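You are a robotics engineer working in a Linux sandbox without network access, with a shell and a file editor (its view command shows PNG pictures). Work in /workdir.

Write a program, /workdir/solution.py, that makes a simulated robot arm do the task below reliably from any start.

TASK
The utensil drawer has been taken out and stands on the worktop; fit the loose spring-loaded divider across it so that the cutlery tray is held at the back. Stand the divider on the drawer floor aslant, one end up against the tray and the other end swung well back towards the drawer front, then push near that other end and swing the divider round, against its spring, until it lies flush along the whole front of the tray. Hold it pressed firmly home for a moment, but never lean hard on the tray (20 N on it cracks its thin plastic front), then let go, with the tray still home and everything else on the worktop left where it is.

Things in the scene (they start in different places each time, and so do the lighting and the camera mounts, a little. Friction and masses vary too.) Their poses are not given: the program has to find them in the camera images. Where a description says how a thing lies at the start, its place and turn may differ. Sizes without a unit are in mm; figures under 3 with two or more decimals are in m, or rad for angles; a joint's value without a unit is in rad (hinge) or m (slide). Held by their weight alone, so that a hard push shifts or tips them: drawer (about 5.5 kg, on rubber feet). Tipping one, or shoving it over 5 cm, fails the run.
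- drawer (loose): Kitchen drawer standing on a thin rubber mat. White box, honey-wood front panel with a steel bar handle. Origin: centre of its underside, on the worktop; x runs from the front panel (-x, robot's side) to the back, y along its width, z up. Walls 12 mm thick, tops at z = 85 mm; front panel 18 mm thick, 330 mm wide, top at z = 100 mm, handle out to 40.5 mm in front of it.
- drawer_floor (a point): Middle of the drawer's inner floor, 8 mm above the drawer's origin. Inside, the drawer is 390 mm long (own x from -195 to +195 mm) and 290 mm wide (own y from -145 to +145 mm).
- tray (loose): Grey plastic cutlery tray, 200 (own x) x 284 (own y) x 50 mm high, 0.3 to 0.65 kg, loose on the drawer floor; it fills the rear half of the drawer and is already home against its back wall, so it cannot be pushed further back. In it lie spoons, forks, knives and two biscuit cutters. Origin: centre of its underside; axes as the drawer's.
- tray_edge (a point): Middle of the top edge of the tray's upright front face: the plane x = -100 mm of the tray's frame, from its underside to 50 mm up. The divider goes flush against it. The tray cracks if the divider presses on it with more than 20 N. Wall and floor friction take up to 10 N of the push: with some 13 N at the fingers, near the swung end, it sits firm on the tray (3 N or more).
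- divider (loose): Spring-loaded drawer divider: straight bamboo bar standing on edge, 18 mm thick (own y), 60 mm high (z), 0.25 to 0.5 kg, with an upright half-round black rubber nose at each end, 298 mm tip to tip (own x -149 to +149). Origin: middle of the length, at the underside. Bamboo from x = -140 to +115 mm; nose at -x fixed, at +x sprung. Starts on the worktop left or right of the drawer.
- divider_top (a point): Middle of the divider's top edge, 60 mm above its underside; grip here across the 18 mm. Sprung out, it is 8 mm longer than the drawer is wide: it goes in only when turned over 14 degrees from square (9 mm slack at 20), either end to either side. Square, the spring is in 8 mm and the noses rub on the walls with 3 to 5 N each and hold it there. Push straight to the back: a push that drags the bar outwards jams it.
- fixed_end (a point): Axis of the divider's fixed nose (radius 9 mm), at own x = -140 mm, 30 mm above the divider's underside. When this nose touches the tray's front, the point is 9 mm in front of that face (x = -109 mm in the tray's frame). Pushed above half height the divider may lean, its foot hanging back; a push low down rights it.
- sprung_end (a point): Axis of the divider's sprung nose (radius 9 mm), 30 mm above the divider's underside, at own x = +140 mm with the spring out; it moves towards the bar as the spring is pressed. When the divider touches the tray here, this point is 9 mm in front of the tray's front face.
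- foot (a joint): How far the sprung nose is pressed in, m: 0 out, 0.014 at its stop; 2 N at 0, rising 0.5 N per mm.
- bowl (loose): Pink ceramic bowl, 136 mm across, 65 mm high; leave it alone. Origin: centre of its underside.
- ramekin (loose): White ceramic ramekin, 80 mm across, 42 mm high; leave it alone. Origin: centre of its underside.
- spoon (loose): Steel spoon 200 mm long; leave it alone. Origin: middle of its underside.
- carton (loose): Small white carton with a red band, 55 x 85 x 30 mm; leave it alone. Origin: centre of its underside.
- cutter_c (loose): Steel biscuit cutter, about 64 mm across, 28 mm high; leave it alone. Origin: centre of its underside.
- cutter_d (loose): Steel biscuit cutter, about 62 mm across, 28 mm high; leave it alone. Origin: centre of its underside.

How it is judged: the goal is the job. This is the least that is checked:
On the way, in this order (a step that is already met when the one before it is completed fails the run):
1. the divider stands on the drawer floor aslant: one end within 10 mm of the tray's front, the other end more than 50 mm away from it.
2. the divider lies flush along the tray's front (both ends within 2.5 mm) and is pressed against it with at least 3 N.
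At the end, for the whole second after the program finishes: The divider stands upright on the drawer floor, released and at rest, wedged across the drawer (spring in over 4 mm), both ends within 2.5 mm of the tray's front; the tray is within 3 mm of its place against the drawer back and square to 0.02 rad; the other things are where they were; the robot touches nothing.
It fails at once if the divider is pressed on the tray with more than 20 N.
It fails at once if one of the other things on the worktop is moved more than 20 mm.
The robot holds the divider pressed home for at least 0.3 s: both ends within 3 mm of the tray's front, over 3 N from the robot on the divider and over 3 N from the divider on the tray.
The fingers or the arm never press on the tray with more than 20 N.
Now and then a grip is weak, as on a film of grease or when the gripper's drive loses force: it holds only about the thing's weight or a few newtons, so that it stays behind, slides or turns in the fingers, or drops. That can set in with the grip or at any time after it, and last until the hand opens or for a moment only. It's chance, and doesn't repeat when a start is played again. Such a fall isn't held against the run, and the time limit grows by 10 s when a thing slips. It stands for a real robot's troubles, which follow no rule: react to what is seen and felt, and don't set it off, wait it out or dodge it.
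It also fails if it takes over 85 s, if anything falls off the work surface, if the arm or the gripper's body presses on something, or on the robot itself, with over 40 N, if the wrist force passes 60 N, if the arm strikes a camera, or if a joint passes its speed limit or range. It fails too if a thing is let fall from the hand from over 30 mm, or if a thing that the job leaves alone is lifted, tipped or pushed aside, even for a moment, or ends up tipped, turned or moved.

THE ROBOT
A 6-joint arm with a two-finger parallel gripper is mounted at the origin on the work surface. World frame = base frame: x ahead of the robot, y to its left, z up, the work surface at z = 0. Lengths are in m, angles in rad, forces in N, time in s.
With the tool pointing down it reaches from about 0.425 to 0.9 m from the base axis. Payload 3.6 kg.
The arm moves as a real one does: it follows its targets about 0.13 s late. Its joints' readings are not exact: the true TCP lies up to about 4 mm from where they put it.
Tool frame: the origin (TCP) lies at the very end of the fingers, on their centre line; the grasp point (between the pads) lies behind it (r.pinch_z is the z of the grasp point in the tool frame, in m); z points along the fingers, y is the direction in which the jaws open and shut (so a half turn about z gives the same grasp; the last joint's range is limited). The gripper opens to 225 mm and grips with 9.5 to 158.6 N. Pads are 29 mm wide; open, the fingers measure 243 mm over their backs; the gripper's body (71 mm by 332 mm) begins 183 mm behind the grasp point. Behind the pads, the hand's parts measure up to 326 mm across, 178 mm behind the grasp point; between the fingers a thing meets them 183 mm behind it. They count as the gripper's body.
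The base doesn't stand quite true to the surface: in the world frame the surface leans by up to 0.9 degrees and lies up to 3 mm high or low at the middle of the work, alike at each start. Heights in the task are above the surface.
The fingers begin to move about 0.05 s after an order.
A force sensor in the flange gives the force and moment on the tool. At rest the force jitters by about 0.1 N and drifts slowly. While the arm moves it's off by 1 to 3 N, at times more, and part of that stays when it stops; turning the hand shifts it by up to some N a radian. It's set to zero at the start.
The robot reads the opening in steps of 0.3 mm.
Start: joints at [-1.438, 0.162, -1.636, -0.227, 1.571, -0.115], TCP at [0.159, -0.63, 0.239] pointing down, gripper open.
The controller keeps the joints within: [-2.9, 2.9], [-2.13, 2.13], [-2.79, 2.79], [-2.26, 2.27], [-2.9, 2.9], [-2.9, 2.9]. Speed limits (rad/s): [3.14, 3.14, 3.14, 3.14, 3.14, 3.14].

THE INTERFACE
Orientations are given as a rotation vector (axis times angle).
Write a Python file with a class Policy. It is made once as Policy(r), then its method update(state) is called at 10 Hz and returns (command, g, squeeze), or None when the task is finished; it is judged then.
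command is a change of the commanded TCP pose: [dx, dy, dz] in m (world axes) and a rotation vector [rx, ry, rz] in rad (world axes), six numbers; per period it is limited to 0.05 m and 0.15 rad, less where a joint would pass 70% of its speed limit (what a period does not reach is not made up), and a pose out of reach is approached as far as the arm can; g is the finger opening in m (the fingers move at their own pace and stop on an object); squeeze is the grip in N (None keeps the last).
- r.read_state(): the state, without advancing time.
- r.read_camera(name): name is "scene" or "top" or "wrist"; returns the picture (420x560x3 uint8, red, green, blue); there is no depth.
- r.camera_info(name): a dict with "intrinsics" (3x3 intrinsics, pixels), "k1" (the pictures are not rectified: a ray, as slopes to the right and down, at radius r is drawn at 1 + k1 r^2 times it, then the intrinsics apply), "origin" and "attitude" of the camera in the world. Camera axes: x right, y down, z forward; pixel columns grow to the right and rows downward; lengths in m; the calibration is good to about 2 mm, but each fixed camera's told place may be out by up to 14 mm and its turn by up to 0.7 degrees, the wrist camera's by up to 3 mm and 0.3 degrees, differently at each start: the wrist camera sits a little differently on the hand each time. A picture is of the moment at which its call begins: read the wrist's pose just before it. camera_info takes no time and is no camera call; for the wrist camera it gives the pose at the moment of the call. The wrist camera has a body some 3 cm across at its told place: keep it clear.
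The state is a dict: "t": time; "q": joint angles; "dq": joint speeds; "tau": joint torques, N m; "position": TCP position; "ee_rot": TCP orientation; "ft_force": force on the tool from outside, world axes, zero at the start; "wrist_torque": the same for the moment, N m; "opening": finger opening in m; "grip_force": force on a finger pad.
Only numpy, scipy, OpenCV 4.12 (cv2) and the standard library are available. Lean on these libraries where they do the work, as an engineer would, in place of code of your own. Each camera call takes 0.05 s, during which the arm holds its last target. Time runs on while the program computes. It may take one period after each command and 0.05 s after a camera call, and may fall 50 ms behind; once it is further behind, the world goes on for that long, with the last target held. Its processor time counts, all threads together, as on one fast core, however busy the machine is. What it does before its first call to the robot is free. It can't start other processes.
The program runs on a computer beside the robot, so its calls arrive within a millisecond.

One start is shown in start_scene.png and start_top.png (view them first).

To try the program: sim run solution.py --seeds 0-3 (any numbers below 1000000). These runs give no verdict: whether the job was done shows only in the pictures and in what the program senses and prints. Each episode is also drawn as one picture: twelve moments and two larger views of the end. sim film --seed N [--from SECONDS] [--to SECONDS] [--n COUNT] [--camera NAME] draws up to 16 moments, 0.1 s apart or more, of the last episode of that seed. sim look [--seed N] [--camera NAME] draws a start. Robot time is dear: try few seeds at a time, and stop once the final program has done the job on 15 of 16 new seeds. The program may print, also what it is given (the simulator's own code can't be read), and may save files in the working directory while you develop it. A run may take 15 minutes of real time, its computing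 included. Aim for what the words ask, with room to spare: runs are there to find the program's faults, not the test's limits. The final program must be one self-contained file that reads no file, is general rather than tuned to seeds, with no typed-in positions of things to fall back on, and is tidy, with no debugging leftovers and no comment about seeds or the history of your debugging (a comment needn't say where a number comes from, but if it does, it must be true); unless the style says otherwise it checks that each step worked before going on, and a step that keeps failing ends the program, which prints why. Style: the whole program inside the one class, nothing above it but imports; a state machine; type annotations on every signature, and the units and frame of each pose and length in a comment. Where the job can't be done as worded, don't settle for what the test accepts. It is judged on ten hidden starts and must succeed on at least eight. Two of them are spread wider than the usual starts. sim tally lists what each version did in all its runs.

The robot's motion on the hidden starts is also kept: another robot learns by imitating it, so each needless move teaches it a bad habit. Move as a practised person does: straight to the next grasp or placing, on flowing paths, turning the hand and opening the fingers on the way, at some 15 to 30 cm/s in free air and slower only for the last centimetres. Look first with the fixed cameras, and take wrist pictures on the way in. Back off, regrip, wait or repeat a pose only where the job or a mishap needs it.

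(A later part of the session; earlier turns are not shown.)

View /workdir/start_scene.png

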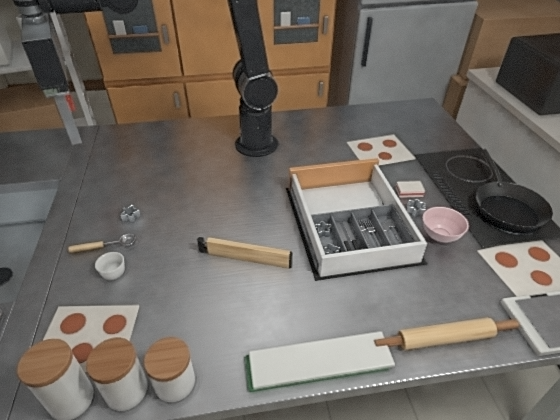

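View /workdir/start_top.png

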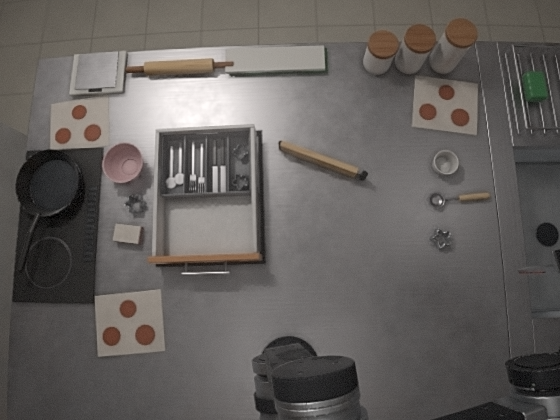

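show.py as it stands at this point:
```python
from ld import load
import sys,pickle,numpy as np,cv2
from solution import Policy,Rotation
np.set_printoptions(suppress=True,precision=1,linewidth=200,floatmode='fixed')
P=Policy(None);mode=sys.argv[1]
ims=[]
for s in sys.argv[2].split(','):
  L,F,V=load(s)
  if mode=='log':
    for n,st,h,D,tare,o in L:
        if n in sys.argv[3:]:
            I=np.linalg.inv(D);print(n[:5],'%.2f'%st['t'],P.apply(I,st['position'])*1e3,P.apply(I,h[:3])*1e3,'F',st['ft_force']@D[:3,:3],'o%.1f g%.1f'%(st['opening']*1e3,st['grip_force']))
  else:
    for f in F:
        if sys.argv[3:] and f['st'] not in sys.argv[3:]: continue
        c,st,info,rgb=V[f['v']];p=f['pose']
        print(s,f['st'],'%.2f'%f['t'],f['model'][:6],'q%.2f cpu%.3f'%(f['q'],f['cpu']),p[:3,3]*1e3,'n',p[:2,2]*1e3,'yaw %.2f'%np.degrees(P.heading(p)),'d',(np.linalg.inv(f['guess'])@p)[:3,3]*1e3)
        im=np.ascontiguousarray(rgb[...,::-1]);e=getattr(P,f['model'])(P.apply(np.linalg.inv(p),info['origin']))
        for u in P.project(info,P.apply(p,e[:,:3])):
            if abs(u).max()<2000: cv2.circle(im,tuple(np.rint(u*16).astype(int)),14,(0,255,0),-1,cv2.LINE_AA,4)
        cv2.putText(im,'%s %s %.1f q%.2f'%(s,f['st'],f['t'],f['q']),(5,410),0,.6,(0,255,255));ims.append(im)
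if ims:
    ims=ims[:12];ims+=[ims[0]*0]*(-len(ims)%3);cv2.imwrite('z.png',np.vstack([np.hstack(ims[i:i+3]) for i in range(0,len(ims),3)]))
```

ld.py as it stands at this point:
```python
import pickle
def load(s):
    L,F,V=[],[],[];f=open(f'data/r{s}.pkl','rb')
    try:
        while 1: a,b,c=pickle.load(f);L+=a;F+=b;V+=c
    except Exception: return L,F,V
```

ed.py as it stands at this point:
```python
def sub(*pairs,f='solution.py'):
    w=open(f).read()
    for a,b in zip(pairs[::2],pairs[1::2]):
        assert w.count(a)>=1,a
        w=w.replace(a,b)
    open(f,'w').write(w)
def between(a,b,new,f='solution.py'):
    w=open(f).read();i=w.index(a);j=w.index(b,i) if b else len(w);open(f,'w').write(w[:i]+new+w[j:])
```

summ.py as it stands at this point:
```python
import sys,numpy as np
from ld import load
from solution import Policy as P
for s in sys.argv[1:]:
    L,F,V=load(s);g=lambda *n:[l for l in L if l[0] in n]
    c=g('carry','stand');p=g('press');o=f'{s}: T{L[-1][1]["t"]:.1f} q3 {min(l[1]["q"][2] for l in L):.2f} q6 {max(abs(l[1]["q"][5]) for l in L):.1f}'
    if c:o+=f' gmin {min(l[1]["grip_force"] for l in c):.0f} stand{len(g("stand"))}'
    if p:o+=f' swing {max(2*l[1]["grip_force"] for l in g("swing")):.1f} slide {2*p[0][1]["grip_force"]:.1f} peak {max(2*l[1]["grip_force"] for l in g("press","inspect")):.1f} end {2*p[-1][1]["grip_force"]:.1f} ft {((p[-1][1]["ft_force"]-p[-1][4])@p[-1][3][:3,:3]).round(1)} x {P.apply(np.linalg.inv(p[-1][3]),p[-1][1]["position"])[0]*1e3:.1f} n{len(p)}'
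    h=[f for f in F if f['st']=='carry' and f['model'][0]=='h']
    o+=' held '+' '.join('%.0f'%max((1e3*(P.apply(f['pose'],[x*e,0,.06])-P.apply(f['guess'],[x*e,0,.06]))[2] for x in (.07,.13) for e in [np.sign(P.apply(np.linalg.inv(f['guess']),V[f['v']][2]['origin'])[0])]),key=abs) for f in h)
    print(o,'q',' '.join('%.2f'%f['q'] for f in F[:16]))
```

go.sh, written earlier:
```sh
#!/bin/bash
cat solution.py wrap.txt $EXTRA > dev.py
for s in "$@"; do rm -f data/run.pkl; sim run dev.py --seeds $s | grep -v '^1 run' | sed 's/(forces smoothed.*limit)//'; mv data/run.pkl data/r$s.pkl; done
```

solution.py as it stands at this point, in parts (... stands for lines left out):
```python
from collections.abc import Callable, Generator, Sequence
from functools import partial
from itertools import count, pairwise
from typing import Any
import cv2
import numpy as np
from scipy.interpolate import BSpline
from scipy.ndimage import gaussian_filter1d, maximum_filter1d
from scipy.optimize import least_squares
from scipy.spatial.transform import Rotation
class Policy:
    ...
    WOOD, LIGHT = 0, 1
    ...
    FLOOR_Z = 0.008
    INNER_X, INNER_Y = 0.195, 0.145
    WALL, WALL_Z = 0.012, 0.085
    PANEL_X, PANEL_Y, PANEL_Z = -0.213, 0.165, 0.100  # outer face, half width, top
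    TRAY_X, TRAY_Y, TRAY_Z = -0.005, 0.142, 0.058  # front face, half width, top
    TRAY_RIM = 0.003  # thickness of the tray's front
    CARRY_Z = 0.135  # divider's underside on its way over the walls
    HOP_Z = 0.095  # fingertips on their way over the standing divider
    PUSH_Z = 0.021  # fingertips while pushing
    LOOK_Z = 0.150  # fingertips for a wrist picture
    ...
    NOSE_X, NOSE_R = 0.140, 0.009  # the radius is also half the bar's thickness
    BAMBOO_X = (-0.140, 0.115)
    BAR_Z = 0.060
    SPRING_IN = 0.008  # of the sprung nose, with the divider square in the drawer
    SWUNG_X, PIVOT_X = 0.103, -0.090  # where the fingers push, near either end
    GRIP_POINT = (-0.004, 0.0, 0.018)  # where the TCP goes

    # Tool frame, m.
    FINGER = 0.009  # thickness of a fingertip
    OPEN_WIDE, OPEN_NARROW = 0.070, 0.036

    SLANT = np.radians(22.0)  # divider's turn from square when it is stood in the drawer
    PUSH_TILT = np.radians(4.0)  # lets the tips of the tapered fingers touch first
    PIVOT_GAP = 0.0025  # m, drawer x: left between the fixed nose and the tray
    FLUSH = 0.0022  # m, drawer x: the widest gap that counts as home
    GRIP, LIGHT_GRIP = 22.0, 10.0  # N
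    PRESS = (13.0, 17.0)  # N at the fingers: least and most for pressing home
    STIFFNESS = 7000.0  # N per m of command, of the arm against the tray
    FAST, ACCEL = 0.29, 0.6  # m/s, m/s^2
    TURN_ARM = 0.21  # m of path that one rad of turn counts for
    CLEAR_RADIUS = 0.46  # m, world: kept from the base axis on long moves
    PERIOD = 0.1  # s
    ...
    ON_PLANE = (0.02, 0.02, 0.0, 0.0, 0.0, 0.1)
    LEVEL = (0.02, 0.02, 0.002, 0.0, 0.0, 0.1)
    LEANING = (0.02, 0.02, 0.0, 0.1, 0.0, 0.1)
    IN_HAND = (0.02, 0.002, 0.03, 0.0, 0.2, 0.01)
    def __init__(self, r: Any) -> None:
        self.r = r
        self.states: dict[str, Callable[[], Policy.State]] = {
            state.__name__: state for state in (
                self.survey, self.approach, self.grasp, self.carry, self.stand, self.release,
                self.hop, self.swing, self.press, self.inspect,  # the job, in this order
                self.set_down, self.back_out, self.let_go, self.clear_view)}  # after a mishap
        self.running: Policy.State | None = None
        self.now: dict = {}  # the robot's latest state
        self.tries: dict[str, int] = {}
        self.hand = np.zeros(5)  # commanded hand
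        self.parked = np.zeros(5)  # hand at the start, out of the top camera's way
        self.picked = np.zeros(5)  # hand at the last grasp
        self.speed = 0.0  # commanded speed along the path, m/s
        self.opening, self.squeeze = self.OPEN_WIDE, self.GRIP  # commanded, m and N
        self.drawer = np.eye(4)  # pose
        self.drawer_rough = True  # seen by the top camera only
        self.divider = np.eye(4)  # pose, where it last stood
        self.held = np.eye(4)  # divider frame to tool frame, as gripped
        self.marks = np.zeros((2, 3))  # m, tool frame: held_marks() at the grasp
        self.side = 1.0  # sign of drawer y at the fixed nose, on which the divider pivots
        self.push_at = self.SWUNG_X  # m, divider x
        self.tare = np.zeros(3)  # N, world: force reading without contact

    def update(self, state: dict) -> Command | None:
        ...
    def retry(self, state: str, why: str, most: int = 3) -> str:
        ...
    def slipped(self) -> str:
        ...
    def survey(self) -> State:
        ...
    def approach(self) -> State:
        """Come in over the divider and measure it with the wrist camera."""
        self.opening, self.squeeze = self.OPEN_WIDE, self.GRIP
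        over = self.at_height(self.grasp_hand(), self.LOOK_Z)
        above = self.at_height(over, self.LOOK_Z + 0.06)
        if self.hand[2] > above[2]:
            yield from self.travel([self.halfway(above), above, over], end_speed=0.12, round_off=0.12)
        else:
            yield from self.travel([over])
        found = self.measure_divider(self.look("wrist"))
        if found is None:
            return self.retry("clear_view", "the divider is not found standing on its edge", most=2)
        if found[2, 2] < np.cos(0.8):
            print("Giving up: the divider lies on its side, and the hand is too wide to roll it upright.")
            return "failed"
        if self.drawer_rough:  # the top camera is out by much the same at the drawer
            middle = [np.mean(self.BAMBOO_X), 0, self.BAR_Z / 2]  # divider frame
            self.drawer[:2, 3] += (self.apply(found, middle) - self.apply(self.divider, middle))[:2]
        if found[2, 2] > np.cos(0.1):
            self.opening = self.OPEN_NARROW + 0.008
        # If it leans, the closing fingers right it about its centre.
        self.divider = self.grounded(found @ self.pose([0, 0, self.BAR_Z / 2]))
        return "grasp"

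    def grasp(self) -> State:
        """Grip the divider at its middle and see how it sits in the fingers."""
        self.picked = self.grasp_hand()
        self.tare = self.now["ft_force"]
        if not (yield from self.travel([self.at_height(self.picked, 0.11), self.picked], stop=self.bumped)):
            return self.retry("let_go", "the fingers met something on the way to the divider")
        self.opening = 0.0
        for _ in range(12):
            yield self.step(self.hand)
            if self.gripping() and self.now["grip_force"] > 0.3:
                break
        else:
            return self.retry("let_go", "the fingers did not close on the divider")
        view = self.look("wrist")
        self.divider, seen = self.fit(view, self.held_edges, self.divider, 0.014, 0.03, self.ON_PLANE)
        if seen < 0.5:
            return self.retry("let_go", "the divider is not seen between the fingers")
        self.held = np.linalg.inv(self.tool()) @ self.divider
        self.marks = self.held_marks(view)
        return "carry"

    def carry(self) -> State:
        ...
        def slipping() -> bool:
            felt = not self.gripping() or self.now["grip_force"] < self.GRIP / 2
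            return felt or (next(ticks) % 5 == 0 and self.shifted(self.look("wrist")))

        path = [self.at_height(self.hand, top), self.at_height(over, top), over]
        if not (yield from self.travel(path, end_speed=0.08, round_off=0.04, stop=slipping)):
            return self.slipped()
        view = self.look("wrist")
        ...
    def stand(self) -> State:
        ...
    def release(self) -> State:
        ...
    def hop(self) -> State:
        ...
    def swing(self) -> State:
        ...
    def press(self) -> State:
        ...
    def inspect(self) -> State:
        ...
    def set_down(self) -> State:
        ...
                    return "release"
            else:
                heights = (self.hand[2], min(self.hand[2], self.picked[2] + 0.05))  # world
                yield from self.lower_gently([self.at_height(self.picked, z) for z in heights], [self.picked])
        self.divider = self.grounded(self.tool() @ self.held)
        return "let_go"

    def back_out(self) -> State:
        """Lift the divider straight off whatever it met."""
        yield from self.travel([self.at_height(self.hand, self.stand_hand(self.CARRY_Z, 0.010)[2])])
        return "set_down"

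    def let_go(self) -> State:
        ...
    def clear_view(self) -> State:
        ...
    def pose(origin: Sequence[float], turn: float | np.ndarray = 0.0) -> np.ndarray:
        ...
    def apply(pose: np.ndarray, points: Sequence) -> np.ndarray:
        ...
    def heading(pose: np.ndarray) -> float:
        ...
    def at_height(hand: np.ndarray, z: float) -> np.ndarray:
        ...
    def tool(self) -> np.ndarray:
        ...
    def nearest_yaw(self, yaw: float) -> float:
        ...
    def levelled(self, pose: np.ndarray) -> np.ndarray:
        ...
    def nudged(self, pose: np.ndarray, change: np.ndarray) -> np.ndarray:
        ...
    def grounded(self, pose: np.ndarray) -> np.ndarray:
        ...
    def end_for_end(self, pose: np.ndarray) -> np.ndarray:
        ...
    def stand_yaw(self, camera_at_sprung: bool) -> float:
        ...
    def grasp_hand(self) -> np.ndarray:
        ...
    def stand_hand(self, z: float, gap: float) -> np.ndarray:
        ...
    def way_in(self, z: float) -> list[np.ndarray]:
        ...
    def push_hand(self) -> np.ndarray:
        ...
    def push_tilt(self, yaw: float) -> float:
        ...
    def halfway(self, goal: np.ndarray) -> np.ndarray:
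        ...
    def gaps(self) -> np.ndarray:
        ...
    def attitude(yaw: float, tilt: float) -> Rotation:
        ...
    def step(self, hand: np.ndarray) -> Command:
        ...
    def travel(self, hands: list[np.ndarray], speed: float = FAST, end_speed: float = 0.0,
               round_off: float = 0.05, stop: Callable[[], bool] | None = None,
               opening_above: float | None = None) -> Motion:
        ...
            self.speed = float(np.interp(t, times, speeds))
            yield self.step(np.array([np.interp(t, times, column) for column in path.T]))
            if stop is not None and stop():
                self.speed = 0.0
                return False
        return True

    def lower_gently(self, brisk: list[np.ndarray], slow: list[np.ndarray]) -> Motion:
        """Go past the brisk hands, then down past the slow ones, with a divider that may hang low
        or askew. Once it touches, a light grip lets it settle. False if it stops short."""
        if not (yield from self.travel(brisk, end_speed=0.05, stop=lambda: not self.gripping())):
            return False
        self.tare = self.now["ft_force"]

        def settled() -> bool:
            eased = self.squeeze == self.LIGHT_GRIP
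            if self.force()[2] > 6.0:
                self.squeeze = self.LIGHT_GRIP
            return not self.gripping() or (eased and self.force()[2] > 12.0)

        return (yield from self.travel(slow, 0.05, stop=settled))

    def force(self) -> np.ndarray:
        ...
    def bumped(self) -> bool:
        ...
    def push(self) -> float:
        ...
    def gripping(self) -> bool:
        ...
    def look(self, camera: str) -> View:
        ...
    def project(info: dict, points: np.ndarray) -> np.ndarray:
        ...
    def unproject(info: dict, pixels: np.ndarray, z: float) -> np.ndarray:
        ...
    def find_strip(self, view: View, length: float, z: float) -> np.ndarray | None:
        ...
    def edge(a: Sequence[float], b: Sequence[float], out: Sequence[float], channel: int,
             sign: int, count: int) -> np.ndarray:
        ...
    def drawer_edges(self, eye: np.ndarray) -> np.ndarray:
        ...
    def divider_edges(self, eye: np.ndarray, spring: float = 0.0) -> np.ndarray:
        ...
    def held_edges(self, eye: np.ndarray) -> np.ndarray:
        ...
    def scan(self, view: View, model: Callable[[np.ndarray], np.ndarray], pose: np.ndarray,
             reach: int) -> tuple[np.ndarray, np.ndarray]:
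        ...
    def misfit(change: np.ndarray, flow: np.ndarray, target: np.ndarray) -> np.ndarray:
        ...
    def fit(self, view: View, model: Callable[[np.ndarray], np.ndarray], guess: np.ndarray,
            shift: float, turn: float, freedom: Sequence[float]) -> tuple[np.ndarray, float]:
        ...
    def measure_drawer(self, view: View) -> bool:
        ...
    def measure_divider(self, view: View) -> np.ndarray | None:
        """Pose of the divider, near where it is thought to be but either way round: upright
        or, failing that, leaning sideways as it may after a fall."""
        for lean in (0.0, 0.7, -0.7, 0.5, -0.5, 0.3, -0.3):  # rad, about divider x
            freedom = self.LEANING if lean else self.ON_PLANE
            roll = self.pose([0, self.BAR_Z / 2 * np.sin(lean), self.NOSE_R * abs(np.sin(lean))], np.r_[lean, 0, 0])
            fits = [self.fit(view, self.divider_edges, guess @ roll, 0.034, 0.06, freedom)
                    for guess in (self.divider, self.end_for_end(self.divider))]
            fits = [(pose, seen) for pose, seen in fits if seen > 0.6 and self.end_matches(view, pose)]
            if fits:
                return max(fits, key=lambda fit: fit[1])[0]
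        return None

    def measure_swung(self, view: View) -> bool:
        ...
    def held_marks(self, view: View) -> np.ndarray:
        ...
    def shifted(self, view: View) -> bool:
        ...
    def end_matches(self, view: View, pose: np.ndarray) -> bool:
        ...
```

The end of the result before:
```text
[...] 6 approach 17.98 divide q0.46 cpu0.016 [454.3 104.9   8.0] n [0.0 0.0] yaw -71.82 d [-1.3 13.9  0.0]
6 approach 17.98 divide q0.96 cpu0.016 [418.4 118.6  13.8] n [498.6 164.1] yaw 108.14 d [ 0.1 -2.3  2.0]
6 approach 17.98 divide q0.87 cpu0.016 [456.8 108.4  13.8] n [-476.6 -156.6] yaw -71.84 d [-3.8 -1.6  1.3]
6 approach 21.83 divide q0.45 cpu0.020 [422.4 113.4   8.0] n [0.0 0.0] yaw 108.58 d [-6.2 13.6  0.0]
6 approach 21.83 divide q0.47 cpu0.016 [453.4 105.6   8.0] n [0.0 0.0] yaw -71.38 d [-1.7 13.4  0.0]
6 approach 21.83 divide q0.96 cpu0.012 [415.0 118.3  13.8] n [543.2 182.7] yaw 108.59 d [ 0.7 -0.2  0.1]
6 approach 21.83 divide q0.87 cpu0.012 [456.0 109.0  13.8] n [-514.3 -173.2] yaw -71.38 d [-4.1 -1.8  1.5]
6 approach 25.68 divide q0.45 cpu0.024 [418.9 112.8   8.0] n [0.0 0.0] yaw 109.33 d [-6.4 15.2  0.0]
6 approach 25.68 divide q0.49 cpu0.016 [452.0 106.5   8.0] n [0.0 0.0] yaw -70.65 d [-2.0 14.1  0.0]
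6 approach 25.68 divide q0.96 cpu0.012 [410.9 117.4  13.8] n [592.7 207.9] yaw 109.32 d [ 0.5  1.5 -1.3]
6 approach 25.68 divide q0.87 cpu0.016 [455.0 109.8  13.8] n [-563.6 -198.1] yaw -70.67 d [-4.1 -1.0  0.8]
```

```bash
cd /workdir; python3 show.py log 6 grasp | sed -n '22,38p'; python3 - <<'E'
from ld import *;import cv2,numpy as np
V=load(6)[2];cv2.imwrite('z.png',np.hstack([V[i][3][...,::-1] for i in (-6,-4,-1)]))
E
```

View /workdir/z.png

```text
grasp 15.08 [-75.8  -6.3  55.2] [-77.7  -5.3  31.7] F [-0.7  0.0  0.3] o70.2 g0.0
grasp 15.18 [-75.8  -6.3  44.7] [-77.7  -5.3  27.4] F [-0.7  0.1 -0.1] o70.2 g0.0
grasp 15.28 [-75.9  -6.3  37.0] [-77.7  -5.3  26.0] F [-0.7  0.4 -0.8] o70.2 g0.0
grasp 15.38 [-75.9  -6.3  31.9] [-77.7  -5.3  26.0] F [-0.2  0.5  0.3] o70.2 g0.0
grasp 15.48 [-76.5  -6.0  28.9] [-77.7  -5.3  26.0] F [-1.8  0.3  0.2] o67.0 g0.0
grasp 15.58 [-77.0  -5.8  27.7] [-77.7  -5.3  26.0] F [-1.6  0.5  0.9] o55.3 g0.0
grasp 15.68 [-77.0  -5.6  27.3] [-77.7  -5.3  26.0] F [0.2 1.8 2.3] o42.0 g0.5
grasp 15.78 [-76.9  -5.6  27.3] [-77.7  -5.3  26.0] F [-3.5 -0.7 11.4] o36.3 g18.9
grasp 15.88 [-76.8  -5.5  27.4] [-77.7  -5.3  26.0] F [-3.1 -0.8 10.7] o36.3 g18.8
grasp 15.98 [-76.8  -5.5  27.4] [-77.7  -5.3  26.0] F [-3.2 -0.9 10.3] o36.3 g18.8
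grasp 16.08 [-76.8  -5.5  27.4] [-77.7  -5.3  26.0] F [-3.2 -0.9 10.7] o36.3 g18.8
grasp 16.18 [-76.8  -5.5  27.4] [-77.7  -5.3  26.0] F [-3.2 -0.8 10.6] o36.3 g18.8
grasp 16.28 [-76.8  -5.5  27.4] [-77.7  -5.3  26.0] F [-3.3 -0.8 10.7] o36.3 g18.8
grasp 16.38 [-76.8  -5.5  27.4] [-77.7  -5.3  26.0] F [-3.3 -0.9 10.7] o36.3 g18.8
grasp 16.48 [-76.8  -5.5  27.4] [-77.7  -5.3  26.0] F [-3.5 -0.8 10.6] o36.3 g18.8
grasp 17.98 [-78.8  -6.0 144.6] [-77.3  -5.5 147.4] F [-0.9  0.2  1.1] o69.8 g0.0
grasp 18.13 [-77.8  -5.9 148.5] [-77.4  -5.5 139.7] F [-0.3  0.3  1.6] o70.2 g0.0
```

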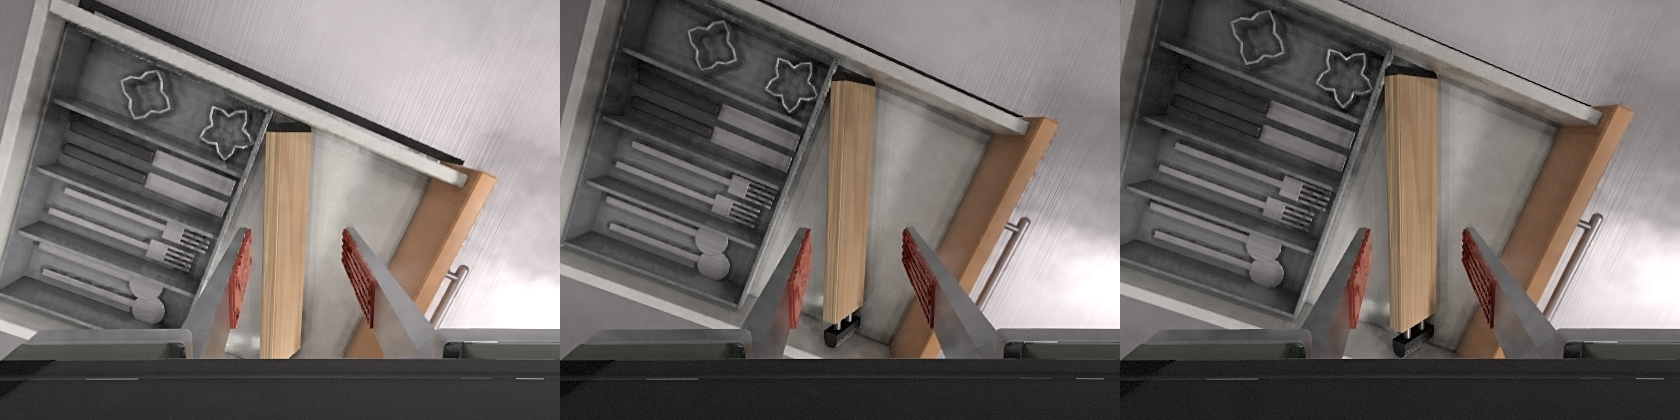

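```bash
cd /workdir; python3 - <<'E'
from ed import *
between("        if found[2, 2] < np.cos(0.8)","        if self.drawer_rough:  #","")
between("        if found[2, 2] > np.cos(0.1)","        view = self.look(\"wrist\")\n        self.divider, seen",'''        self.divider = found
        return "grasp" if found[2, 2] > np.cos(0.1) else "straighten"

    def grasp(self) -> State:
        """Grip the divider at its middle and see how it sits in the fingers."""
        self.picked = self.grasp_hand()
        if not self.gripping() and not (yield from self.close_on(self.at_height(self.picked, 0.11), self.picked)):
            return self.retry("let_go", "the fingers did not close on the divider")
''')
sub("    def back_out(",'''    def straighten(self) -> State:
        """Take hold of a leaning divider with the hand leaning alike, and turn it upright."""
        hand, up = self.grasp_hand(), self.divider[:3, 2]  # world
        hand[4] = np.arcsin(up @ [np.sin(hand[3]), -np.cos(hand[3]), 0])
        wrist = hand[:3] + 0.45 * up  # world
        if abs(hand[4]) > 0.6 or np.hypot(*wrist[:2]) < 0.38:
            print("Giving up: the divider has fallen further over than the hand can lean.")
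            return "failed"
        if not (yield from self.close_on(hand + np.r_[0.1 * up, 0, 0], hand)):
            return self.retry("let_go", "the fingers did not close on the divider")
        self.divider = self.grounded(self.divider @ self.pose([0, 0, self.BAR_Z / 2]))
        yield from self.travel([self.grasp_hand() + [0, 0, 0.004, 0, 0]], 0.1)
        for _ in range(3):
            yield self.step(self.hand)
        return "grasp"

    def back_out(''',"self.set_down, self.back_out","self.set_down, self.straighten, self.back_out",
"    def lower_gently(",'''    def close_on(self, above: np.ndarray, hand: np.ndarray) -> Motion:
        """Come down by way of above to the hand, and shut the fingers. False unless they grip the divider."""
        self.opening = self.OPEN_NARROW
        self.tare = self.now["ft_force"]
        if (yield from self.travel([above, hand], stop=self.bumped)):
            self.opening = 0.0
            for _ in range(12):
                yield self.step(self.hand)
                if self.gripping() and self.now["grip_force"] > 0.3:
                    return True
        return False

    def lower_gently(''',"0.070, 0.036","0.070, 0.044","(0.0, 0.7, -0.7, 0.5, -0.5, 0.3, -0.3)","(0.0, 0.5, -0.5, 0.7, -0.7, 0.3, -0.3)")
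E
EXTRA=inj4.txt ./go.sh 6 | grep -v printed; python3 summ.py 6
```

```text
seed 6: ran (22.79 s, 0.54 s of it while the program computed)
  peaks : {'wrist_N': 6.12, 'joint_speed': 0.27}
    Trying again: the divider slipped in the fingers.
    Trying again: the divider slipped in the fingers.
    Trying again: the divider is not found standing on its edge.
    Trying again: the divider is not found standing on its edge.
    Giving up: the divider is not found standing on its edge.
seed 6 drawn, picture: /workdir/pics/film_58_6.png
6: T21.3 q3 -2.23 q6 0.9 gmin 20 stand0 held -37 -3 -3 q 0.89 1.00 0.86 1.00 1.00 0.77 1.00 0.86 1.00 1.00 1.00 1.00 0.33 0.41 0.08 0.12
```

View /workdir/pics/film_58_6.png

```bash
cd /workdir; cp data/r6.pkl data/r6b.pkl; sed -i "s/^        return c$/        elif s.k<19: s.k=0\n        return c/" inj4.txt; EXTRA=inj4.txt ./go.sh 6 | grep -v printed; python3 summ.py 6
```

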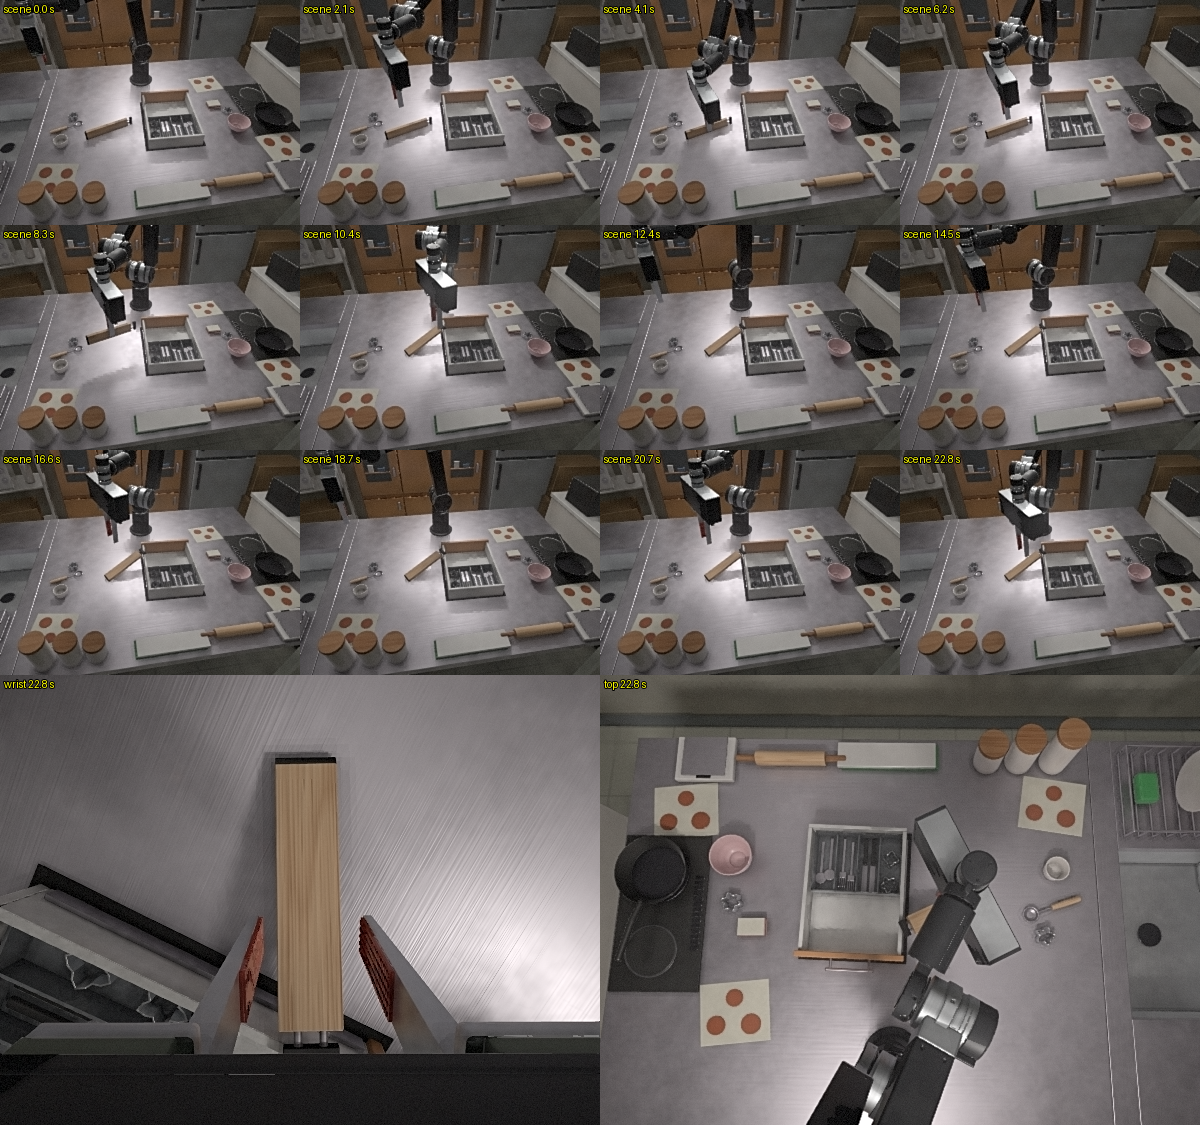

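```text
seed 6: stopped at 16.28 s: the force at the wrist passed 60 N (16.28 s, 0.17 s of it while the program computed)
  peaks : {'wrist_N': 60.96, 'joint_speed': 0.48}
    Trying again: the divider slipped in the fingers.
    Trying again: the divider is not found standing on its edge.
seed 6 drawn, picture: /workdir/pics/film_59_6.png
6: T16.3 q3 -2.29 q6 1.5 gmin 22 stand0 held -2 -3 -3 q 0.89 1.00 0.86 1.00 1.00 1.00 1.00 1.00 0.83 0.42 0.34 0.81 0.70 0.87 0.68 0.80
```

```bash
cd /workdir; python3 show.py log 6 straighten grasp | tail -22
```

View /workdir/pics/film_59_6.png

```text
grasp 3.70 [  38.4 -382.6   20.1] [  37.9 -382.4   18.0] F [-1.1  0.8 -0.3] o41.1 g0.0
grasp 3.80 [  38.3 -382.6   19.2] [  37.9 -382.4   18.0] F [-1.0  0.6  0.4] o29.4 g0.0
strai 14.32 [-80.9 -10.9 170.7] [-76.9  -7.0 146.1] F [-1.0  2.0 -0.1] o70.2 g0.0
strai 14.47 [-81.5  -9.3 153.8] [-70.0  -4.3 140.8] F [-6.0 -0.9 -2.9] o67.0 g0.0
strai 14.57 [-78.6  -7.7 147.0] [-61.3  -0.9 134.0] F [-4.2 -0.9  1.2] o55.3 g0.0
strai 14.68 [-72.1  -5.2 141.8] [-51.7   2.9 126.4] F [-2.4 -1.7  1.5] o45.8 g0.0
strai 14.78 [-63.6  -2.0 135.8] [-45.3   5.6 115.8] F [-3.1 -1.0  1.0] o44.2 g0.0
strai 14.88 [-54.4   1.6 128.3] [-46.1   5.6  99.5] F [0.1 0.2 0.7] o43.9 g0.0
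strai 14.97 [-48.1   4.1 117.6] [-52.7   3.4  82.3] F [0.8 0.8 1.3] o43.9 g0.0
strai 15.07 [-47.9   4.6 102.5] [-60.8   0.6  67.7] F [ 2.4  0.7 -1.0] o43.9 g0.0
strai 15.18 [-52.9   3.1  86.9] [-67.7  -1.8  55.5] F [ 1.0  0.8 -2.6] o43.9 g0.0
strai 15.28 [-58.1   1.2  74.1] [-73.4  -3.8  45.5] F [-1.3 -0.5 -1.4] o43.9 g0.0
strai 15.38 [-64.7  -0.5  61.7] [-77.9  -5.4  37.7] F [-1.4  0.8 -1.4] o43.9 g0.0
strai 15.47 [-70.9  -2.0  51.2] [-81.1  -6.5  32.2] F [-3.3 -0.3 -1.8] o43.9 g0.0
strai 15.57 [-75.7  -3.3  42.8] [-83.0  -7.1  28.8] F [-2.7 -0.0 -1.3] o43.9 g0.0
strai 15.68 [-79.6  -4.5  35.9] [-83.6  -7.4  27.7] F [-1.7  0.0 -1.3] o43.9 g0.0
strai 15.78 [-82.1  -5.9  31.4] [-83.6  -7.4  27.7] F [-1.8 -0.3 -1.6] o43.9 g0.0
strai 15.88 [-83.2  -6.8  29.3] [-83.6  -7.4  27.7] F [-1.5 -0.6 -1.2] o41.1 g0.0
strai 15.97 [-83.4  -7.2  28.6] [-83.6  -7.4  27.7] F [-1.4 -0.3 -0.6] o29.4 g0.0
strai 16.07 [-83.4  -7.5  28.5] [-83.5  -7.3  27.8] F [-2.4 -0.1  2.8] o18.0 g22.2
strai 16.18 [-83.4  -7.5  28.0] [-83.0  -7.2  27.9] F [-9.5  2.1 52.5] o18.0 g22.2
strai 16.27 [-83.5  -7.9  27.4] [-82.5  -7.0  28.1] F [-11.7   3.9  58.4] o18.0 g22.1
```

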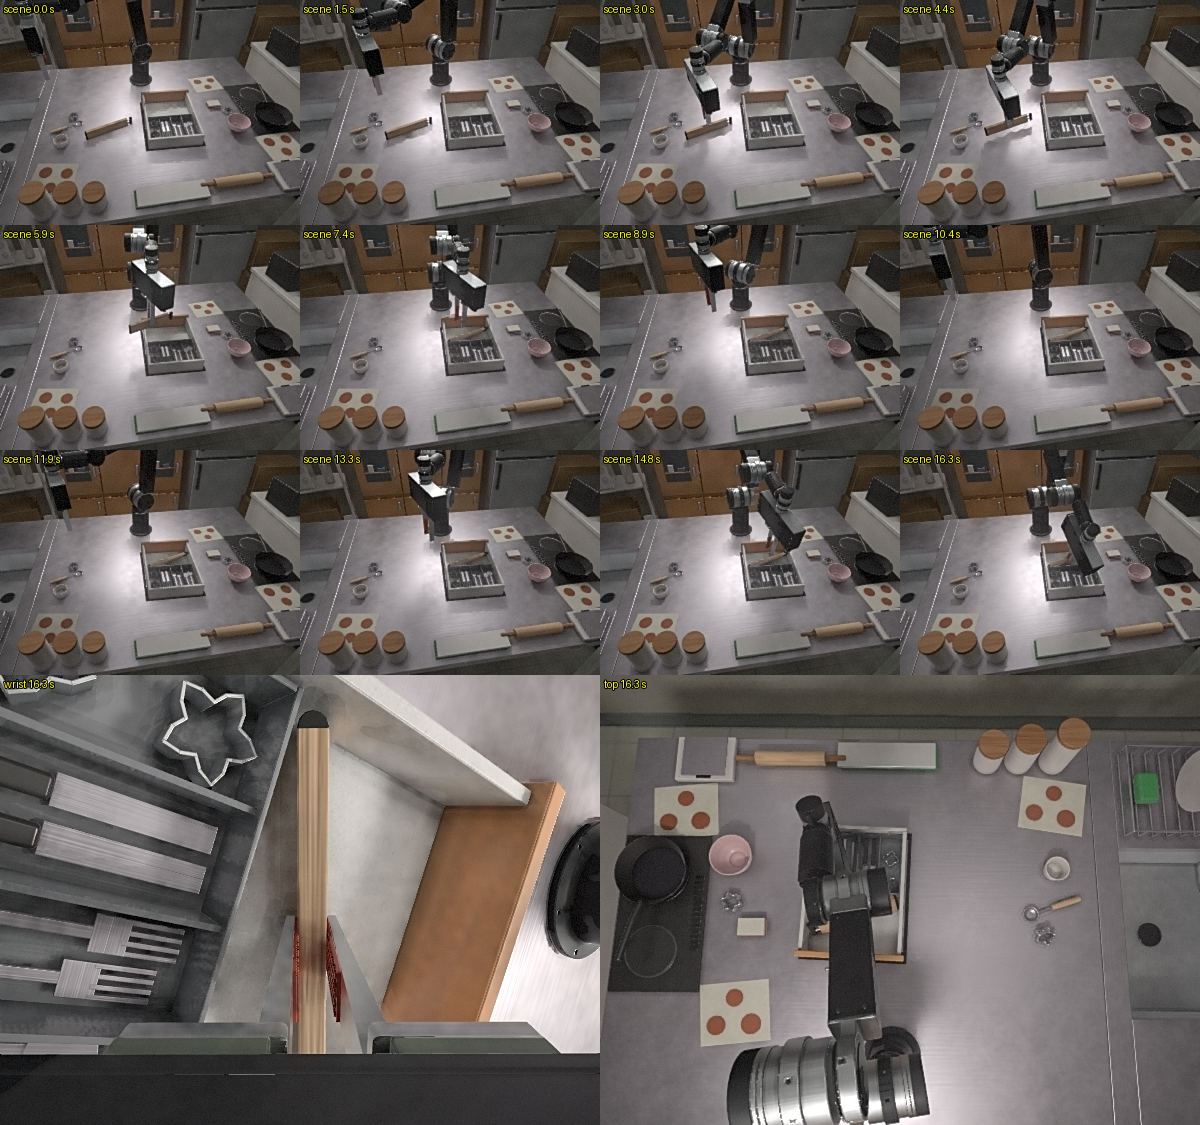

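```bash
cd /workdir; python3 - <<'E'
from ed import *
sub('''        yield from self.travel([self.grasp_hand() + [0, 0, 0.004, 0, 0]], 0.1)
        for _ in range(3):
            yield self.step(self.hand)
''','''        upright = self.grasp_hand()
        lifted = [self.at_height(at, upright[2] + 0.025) for at in (hand, upright)]
        yield from self.travel([*lifted, self.at_height(upright, upright[2] + 0.002)], 0.1)
        self.squeeze = self.GRIP
        for _ in range(3):
            yield self.step(self.hand)
''',"        if not (yield from self.close_on(hand + ","        self.squeeze = self.LIGHT_GRIP  # gives way if the divider catches\n        if not (yield from self.close_on(hand + ",
"22.0, 10.0  # N","18.0, 10.0  # N; the pads slide before the wrist is overloaded")
E
EXTRA=inj4.txt ./go.sh 6 | grep -v printed; python3 summ.py 6
```

```text
seed 6: ran (26.78 s, 0.18 s of it while the program computed)
  peaks : {'wrist_N': 21.14, 'joint_speed': 0.33}
    Trying again: the divider slipped in the fingers.
    Trying again: the divider is not found standing on its edge.
    The divider is home: its ends are 0.5 and 1.4 mm from the tray.
seed 6 drawn, picture: /workdir/pics/film_60_6.png
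6: T25.4 q3 -2.66 q6 1.9 gmin 18 stand17 swing 6.6 slide 6.1 peak 15.7 end 15.7 ft [-14.    4.9  10.8] x -31.0 n19 held -3 -2 -3 -1 -2 -3 q 0.89 1.00 0.86 1.00 1.00 1.00 1.00 1.00 0.84 0.85 0.69 0.44 0.36 0.45 0.45 0.49
```

```bash
cd /workdir; sed -n 1,345p solution.py; wc solution.py; awk 'length>120' solution.py
```

```text
from collections.abc import Callable, Generator, Sequence
from functools import partial
from itertools import count, pairwise
from typing import Any

import cv2
import numpy as np
from scipy.interpolate import BSpline
from scipy.ndimage import gaussian_filter1d, maximum_filter1d
from scipy.optimize import least_squares
from scipy.spatial.transform import Rotation


class Policy:
    """Fits the sprung divider across the drawer, flush against the cutlery tray.

    A state machine: each state is a generator that yields one command per period and
    returns the name of the next state.

    Units are m, rad, N and s throughout, unless a comment says px.
    A "pose" is a 4x4 matrix from a thing's own frame to the world frame.
    A "hand" is [x, y, z, yaw, tilt]: the TCP in the world frame, the world heading of the
    tool's x axis (the camera's side), and the lean from straight down about that axis.
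    """

    Command = tuple[np.ndarray, float, float]
    State = Generator[Command, None, str]
    Motion = Generator[Command, None, bool]
    View = tuple[dict, np.ndarray]  # camera info, picture with the channels WOOD and LIGHT
    WOOD, LIGHT = 0, 1

    # Drawer frame, m.
    FLOOR_Z = 0.008
    INNER_X, INNER_Y = 0.195, 0.145
    WALL, WALL_Z = 0.012, 0.085
    PANEL_X, PANEL_Y, PANEL_Z = -0.213, 0.165, 0.100  # outer face, half width, top
    TRAY_X, TRAY_Y, TRAY_Z = -0.005, 0.142, 0.058  # front face, half width, top
    TRAY_RIM = 0.003  # thickness of the tray's front
    CARRY_Z = 0.135  # divider's underside on its way over the walls
    HOP_Z = 0.095  # fingertips on their way over the standing divider
    PUSH_Z = 0.021  # fingertips while pushing
    LOOK_Z = 0.150  # fingertips for a wrist picture

    # Divider frame, m.
    NOSE_X, NOSE_R = 0.140, 0.009  # the radius is also half the bar's thickness
    BAMBOO_X = (-0.140, 0.115)
    BAR_Z = 0.060
    SPRING_IN = 0.008  # of the sprung nose, with the divider square in the drawer
    SWUNG_X, PIVOT_X = 0.103, -0.090  # where the fingers push, near either end
    GRIP_POINT = (-0.004, 0.0, 0.018)  # where the TCP goes

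    # Tool frame, m.
    FINGER = 0.009  # thickness of a fingertip
    OPEN_WIDE, OPEN_NARROW = 0.070, 0.044

    SLANT = np.radians(22.0)  # divider's turn from square when it is stood in the drawer
    PUSH_TILT = np.radians(4.0)  # lets the tips of the tapered fingers touch first
    PIVOT_GAP = 0.0025  # m, drawer x: left between the fixed nose and the tray
    FLUSH = 0.0022  # m, drawer x: the widest gap that counts as home
    GRIP, LIGHT_GRIP = 18.0, 10.0  # N; the pads slide before the wrist is overloaded
    PRESS = (13.0, 17.0)  # N at the fingers: least and most for pressing home
    STIFFNESS = 7000.0  # N per m of command, of the arm against the tray
    FAST, ACCEL = 0.29, 0.6  # m/s, m/s^2
    TURN_ARM = 0.21  # m of path that one rad of turn counts for
    CLEAR_RADIUS = 0.46  # m, world: kept from the base axis on long moves
    PERIOD = 0.1  # s

    # How freely a fit may move a pose: along (m) and about (rad) the thing's levelled axes.
    ON_PLANE = (0.02, 0.02, 0.0, 0.0, 0.0, 0.1)
    LEVEL = (0.02, 0.02, 0.002, 0.0, 0.0, 0.1)
    LEANING = (0.02, 0.02, 0.0, 0.1, 0.0, 0.1)
    IN_HAND = (0.02, 0.002, 0.03, 0.0, 0.2, 0.01)

    def __init__(self, r: Any) -> None:
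        self.r = r
        self.states: dict[str, Callable[[], Policy.State]] = {
            state.__name__: state for state in (
                self.survey, self.approach, self.grasp, self.carry, self.stand, self.release,
                self.hop, self.swing, self.press, self.inspect,  # the job, in this order
                self.set_down, self.straighten, self.back_out, self.let_go, self.clear_view)}  # after a mishap
        self.running: Policy.State | None = None
        self.now: dict = {}  # the robot's latest state
        self.tries: dict[str, int] = {}
        self.hand = np.zeros(5)  # commanded hand
        self.parked = np.zeros(5)  # hand at the start, out of the top camera's way
        self.picked = np.zeros(5)  # hand at the last grasp
        self.speed = 0.0  # commanded speed along the path, m/s
        self.opening, self.squeeze = self.OPEN_WIDE, self.GRIP  # commanded, m and N
        self.drawer = np.eye(4)  # pose
        self.drawer_rough = True  # seen by the top camera only
        self.divider = np.eye(4)  # pose, where it last stood
        self.held = np.eye(4)  # divider frame to tool frame, as gripped
        self.marks = np.zeros((2, 3))  # m, tool frame: held_marks() at the grasp
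        self.side = 1.0  # sign of drawer y at the fixed nose, on which the divider pivots
        self.push_at = self.SWUNG_X  # m, divider x
        self.tare = np.zeros(3)  # N, world: force reading without contact

    def update(self, state: dict) -> Command | None:
        self.now = state
        if self.running is None:
            self.hand = np.r_[state["position"], self.heading(self.tool()), 0.0]
            self.parked = self.hand
            self.running = self.survey()
        while True:
            try:
                return next(self.running)
            except StopIteration as finished:
                if finished.value not in self.states:
                    return None
                self.running = self.states[finished.value]()

    def retry(self, state: str, why: str, most: int = 3) -> str:
        """The state that deals with a mishap, or the end if the mishap keeps coming back."""
        self.tries[why] = self.tries.get(why, 0) + 1
        if self.tries[why] > most:
            print(f"Giving up: {why}.")
            return "failed"
        print(f"Trying again: {why}.")
        return state

    def slipped(self) -> str:
        """The state that follows a slip."""
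        return self.retry("set_down", "the divider slipped in the fingers", most=5)

    # ------------------------------------------------------------------ states

    def survey(self) -> State:
        """Find the drawer and the divider roughly, from the top camera."""
        view = self.look("top")
        panel = self.find_strip(view, 2 * self.PANEL_Y, self.PANEL_Z)
        bamboo = self.find_strip(view, np.ptp(self.BAMBOO_X), self.BAR_Z)
        if panel is None or bamboo is None:
            yield self.step(self.hand)
            return self.retry("survey", "the drawer and the divider are not both in sight")
        yaw = self.heading(panel) % np.pi - np.pi / 2  # the drawer runs away from the robot
        guess = self.pose(panel[:3, 3], yaw) @ self.pose([(self.INNER_X - self.PANEL_X) / 2, 0, 0])
        self.drawer, _ = self.fit(view, self.drawer_edges, guess, 0.02, 0.04, self.ON_PLANE)
        self.drawer_rough = True
        self.divider = self.grounded(bamboo @ self.pose([-np.mean(self.BAMBOO_X), 0, 0]))
        # The swung end goes on the side away from the base, where the arm reaches behind it.
        self.side = -np.copysign(1.0, self.drawer[:3, 1] @ self.drawer[:3, 3])
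        return "approach"

    def approach(self) -> State:
        """Come in over the divider and measure it with the wrist camera."""
        self.opening, self.squeeze = self.OPEN_WIDE, self.GRIP
        over = self.at_height(self.grasp_hand(), self.LOOK_Z)
        above = self.at_height(over, self.LOOK_Z + 0.06)
        if self.hand[2] > above[2]:
            yield from self.travel([self.halfway(above), above, over], end_speed=0.12, round_off=0.12)
        else:
            yield from self.travel([over])
        found = self.measure_divider(self.look("wrist"))
        if found is None:
            return self.retry("clear_view", "the divider is not found standing on its edge", most=2)
        if self.drawer_rough:  # the top camera is out by much the same at the drawer
            middle = [np.mean(self.BAMBOO_X), 0, self.BAR_Z / 2]  # divider frame
            self.drawer[:2, 3] += (self.apply(found, middle) - self.apply(self.divider, middle))[:2]
        self.divider = found
        return "grasp" if found[2, 2] > np.cos(0.1) else "straighten"

    def grasp(self) -> State:
        """Grip the divider at its middle and see how it sits in the fingers."""
        self.picked = self.grasp_hand()
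        if not self.gripping() and not (yield from self.close_on(self.at_height(self.picked, 0.11), self.picked)):
            return self.retry("let_go", "the fingers did not close on the divider")
        view = self.look("wrist")
        self.divider, seen = self.fit(view, self.held_edges, self.divider, 0.014, 0.03, self.ON_PLANE)
        if seen < 0.5:
            return self.retry("let_go", "the divider is not seen between the fingers")
        self.held = np.linalg.inv(self.tool()) @ self.divider
        self.marks = self.held_marks(view)
        return "carry"

    def carry(self) -> State:
        """Lift the divider over the drawer's wall, turning it to its slant and watching the grip."""
        over = self.stand_hand(self.CARRY_Z, 0.010)
        top = over[2] + 0.015  # world
        ticks = count(1)

        def slipping() -> bool:
            felt = not self.gripping() or self.now["grip_force"] < self.GRIP / 2
            return felt or (next(ticks) % 5 == 0 and self.shifted(self.look("wrist")))

        path = [self.at_height(self.hand, top), self.at_height(over, top), over]
        if not (yield from self.travel(path, end_speed=0.08, round_off=0.04, stop=slipping)):
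            return self.slipped()
        view = self.look("wrist")
        if self.shifted(view):
            return self.slipped()
        if not self.measure_drawer(view):
            return self.retry("set_down", "the wrist camera does not find the drawer")
        return "stand"

    def stand(self) -> State:
        """Lower the divider, its fixed nose by the tray, until the floor bears it."""
        self.tare = self.now["ft_force"]
        path = self.way_in(self.FLOOR_Z + 0.003)
        if not (yield from self.travel(path, 0.16, 0.015, stop=lambda: self.bumped() or not self.gripping())):
            if not self.gripping():
                return self.slipped()
            return self.retry("back_out", "the divider met something on the way in")
        self.tare = self.now["ft_force"]
        lowest = self.stand_hand(self.FLOOR_Z - 0.010, self.PIVOT_GAP)
        yield from self.travel([lowest], 0.014, 0.014, stop=lambda: self.force()[2] > 4.5)
        return "release"

    def release(self) -> State:
        """Let go, and check that the divider stands aslant with its fixed nose at the tray."""
        self.opening, self.squeeze, self.speed = self.OPEN_NARROW, self.GRIP, 0.0
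        for _ in range(2):
            yield self.step(self.hand)
        guess = self.grounded(self.tool() @ self.held)
        self.divider, seen = self.fit(self.look("wrist"), self.held_edges, guess, 0.012, 0.04, self.ON_PLANE)
        pivot, swung = self.gaps()
        if seen < 0.5 or pivot > 0.008 or swung < 0.060:
            return self.retry("let_go", "the divider does not stand aslant at the tray")
        self.push_at = self.SWUNG_X
        return "hop"

    def hop(self) -> State:
        """Take the fingers over the divider, shutting them, and down in front of it."""
        goal = self.push_hand()
        top = self.drawer[2, 3] + self.HOP_Z  # world
        path = [self.at_height(goal, top), goal]
        if self.hand[2] < top:
            path.insert(0, self.at_height(self.hand, top))
        self.tare = self.now["ft_force"]
        if not (yield from self.travel(path, 0.22, 0.05, round_off=0.02, stop=self.bumped, opening_above=0.0)):
            return self.retry("inspect", "the fingers met something in front of the divider")
        return "swing"

    def swing(self) -> State:
        """Push straight to the back until the divider is nearly home."""
        y = self.apply(np.linalg.inv(self.drawer), self.hand[:3])[1]  # drawer frame
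        yaw = self.nearest_yaw(self.heading(self.drawer) + np.pi / 2)
        # The gripped divider showed where the wrist camera sees the fingers' centre line.
        bias = self.attitude(yaw, 0.0).apply([0, self.held[1, 3], 0])  # world
        x = self.TRAY_X - 2 * self.NOSE_R - self.FINGER - 0.003  # drawer frame
        goal = np.r_[self.apply(self.drawer, [x, y, self.PUSH_Z]) - bias, yaw, self.push_tilt(yaw)]
        self.tare = self.now["ft_force"]
        if not (yield from self.travel([goal], 0.09, stop=lambda: self.push() > self.PRESS[0])):
            return self.retry("inspect", "the divider jammed on its way round")
        return "press"

    def press(self) -> State:
        """Creep on until the push is well above the sliding friction, and hold it a moment."""
        target = np.clip(self.push() + 8.5, *self.PRESS)
        creep = 0.0004 if self.push_at == self.SWUNG_X else 0.0002  # m per period; stiffer near the base
        firm = 0  # periods
        pending = 0.0  # m, drawer x: commanded, but not yet followed by the arm
        for _ in range(60):
            push = self.push()
            firm = firm + 1 if push > target - (4.0 if firm else 2.0) else 0
            if firm > 7:
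                return "inspect"
            advance = 0.0 if firm else np.clip((target - push) / self.STIFFNESS - pending, 0.0, creep)
            pending = 0.7 * (pending + advance)
            yield self.step(self.hand + np.r_[advance * self.drawer[:3, 0], 0, 0])
        return self.retry("inspect", "the press did not firm up")

    def inspect(self) -> State:
        """Draw the hand off and up, and check from above that the divider lies flush."""
        back = self.hand - np.r_[0.012 * self.drawer[:3, 0], 0, 0]
        over = np.r_[self.apply(self.drawer, [self.TRAY_X - self.NOSE_R, 0, self.LOOK_Z]), self.hand[3], 0.0]
        self.speed = 0.0
        yield from self.travel([back, self.at_height(back, self.HOP_Z + 0.02), over],
                               round_off=0.04, opening_above=self.OPEN_WIDE)
        view = self.look("wrist")
        if not (self.measure_drawer(view) and self.measure_swung(view)):
            print("Giving up: the divider is not seen standing across the drawer.")
            return "failed"
        pivot, swung = self.gaps()
        if max(pivot, swung) < self.FLUSH:
            print(f"The divider is home: its ends are {pivot * 1000:.1f} and {swung * 1000:.1f} mm from the tray.")
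            return "done"
        self.push_at = self.SWUNG_X if swung > pivot else self.PIVOT_X
        return self.retry("hop", "the divider is not flush with the tray")

    def set_down(self) -> State:
        """Stand a badly held divider down gently: in the drawer if that is near, else where it was."""
        if self.gripping():
            over = self.stand_hand(self.CARRY_Z, 0.010)
            inside = np.linalg.norm(over[:2] - self.hand[:2]) < np.linalg.norm(self.picked[:2] - self.hand[:2])
            if inside:
                yield from self.travel([over], stop=lambda: not self.gripping())
                inside = self.measure_drawer(self.look("wrist"))
            if inside:
                path = self.way_in(self.FLOOR_Z)
                yield from self.lower_gently(path[:1], path[1:])
                if self.gripping():
                    return "release"
            else:
                heights = (self.hand[2], min(self.hand[2], self.picked[2] + 0.05))  # world
                yield from self.lower_gently([self.at_height(self.picked, z) for z in heights], [self.picked])
        self.divider = self.grounded(self.tool() @ self.held)
        return "let_go"

    def straighten(self) -> State:
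        """Take hold of a leaning divider with the hand leaning alike, and turn it upright."""
        hand, up = self.grasp_hand(), self.divider[:3, 2]  # world
        hand[4] = np.arcsin(up @ [np.sin(hand[3]), -np.cos(hand[3]), 0])
        wrist = hand[:3] + 0.45 * up  # world
        if abs(hand[4]) > 0.6 or np.hypot(*wrist[:2]) < 0.38:
            print("Giving up: the divider has fallen further over than the hand can lean.")
            return "failed"
        self.squeeze = self.LIGHT_GRIP  # gives way if the divider catches
        if not (yield from self.close_on(hand + np.r_[0.1 * up, 0, 0], hand)):
            return self.retry("let_go", "the fingers did not close on the divider")
        self.divider = self.grounded(self.divider @ self.pose([0, 0, self.BAR_Z / 2]))
        upright = self.grasp_hand()
        lifted = [self.at_height(at, upright[2] + 0.025) for at in (hand, upright)]
        yield from self.travel([*lifted, self.at_height(upright, upright[2] + 0.002)], 0.1)
        self.squeeze = self.GRIP
        for _ in range(3):
            yield self.step(self.hand)
        return "grasp"

    def back_out(self) -> State:
        """Lift the divider straight off whatever it met."""
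        yield from self.travel([self.at_height(self.hand, self.stand_hand(self.CARRY_Z, 0.010)[2])])
        return "set_down"

    def let_go(self) -> State:
        """Open the fingers and lift them clear, for a fresh grasp."""
        self.opening, self.squeeze, self.speed = self.OPEN_NARROW, self.GRIP, 0.0
        for _ in range(2):
            yield self.step(self.hand)
        if self.hand[2] < self.PANEL_Z:
            yield from self.travel([self.at_height(self.hand, self.PANEL_Z + 0.02)], end_speed=0.12)
        return "approach"

    def clear_view(self) -> State:
        """Take the arm out of the top camera's way."""
        yield from self.travel([self.at_height(self.hand, self.parked[2]), self.halfway(self.parked), self.parked])
        return "survey"

    # ---------------------------------------------------------------- geometry

    @staticmethod
    def pose(origin: Sequence[float], turn: float | np.ndarray = 0.0) -> np.ndarray:
        """4x4 transform from an origin (m) and a yaw or rotation vector (rad) in the parent frame."""
        matrix = np.eye(4)
        matrix[:3, :3] = Rotation.from_rotvec(turn if np.ndim(turn) else [0, 0, turn]).as_matrix()
        matrix[:3, 3] = origin
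  740  5123 41719 solution.py
```

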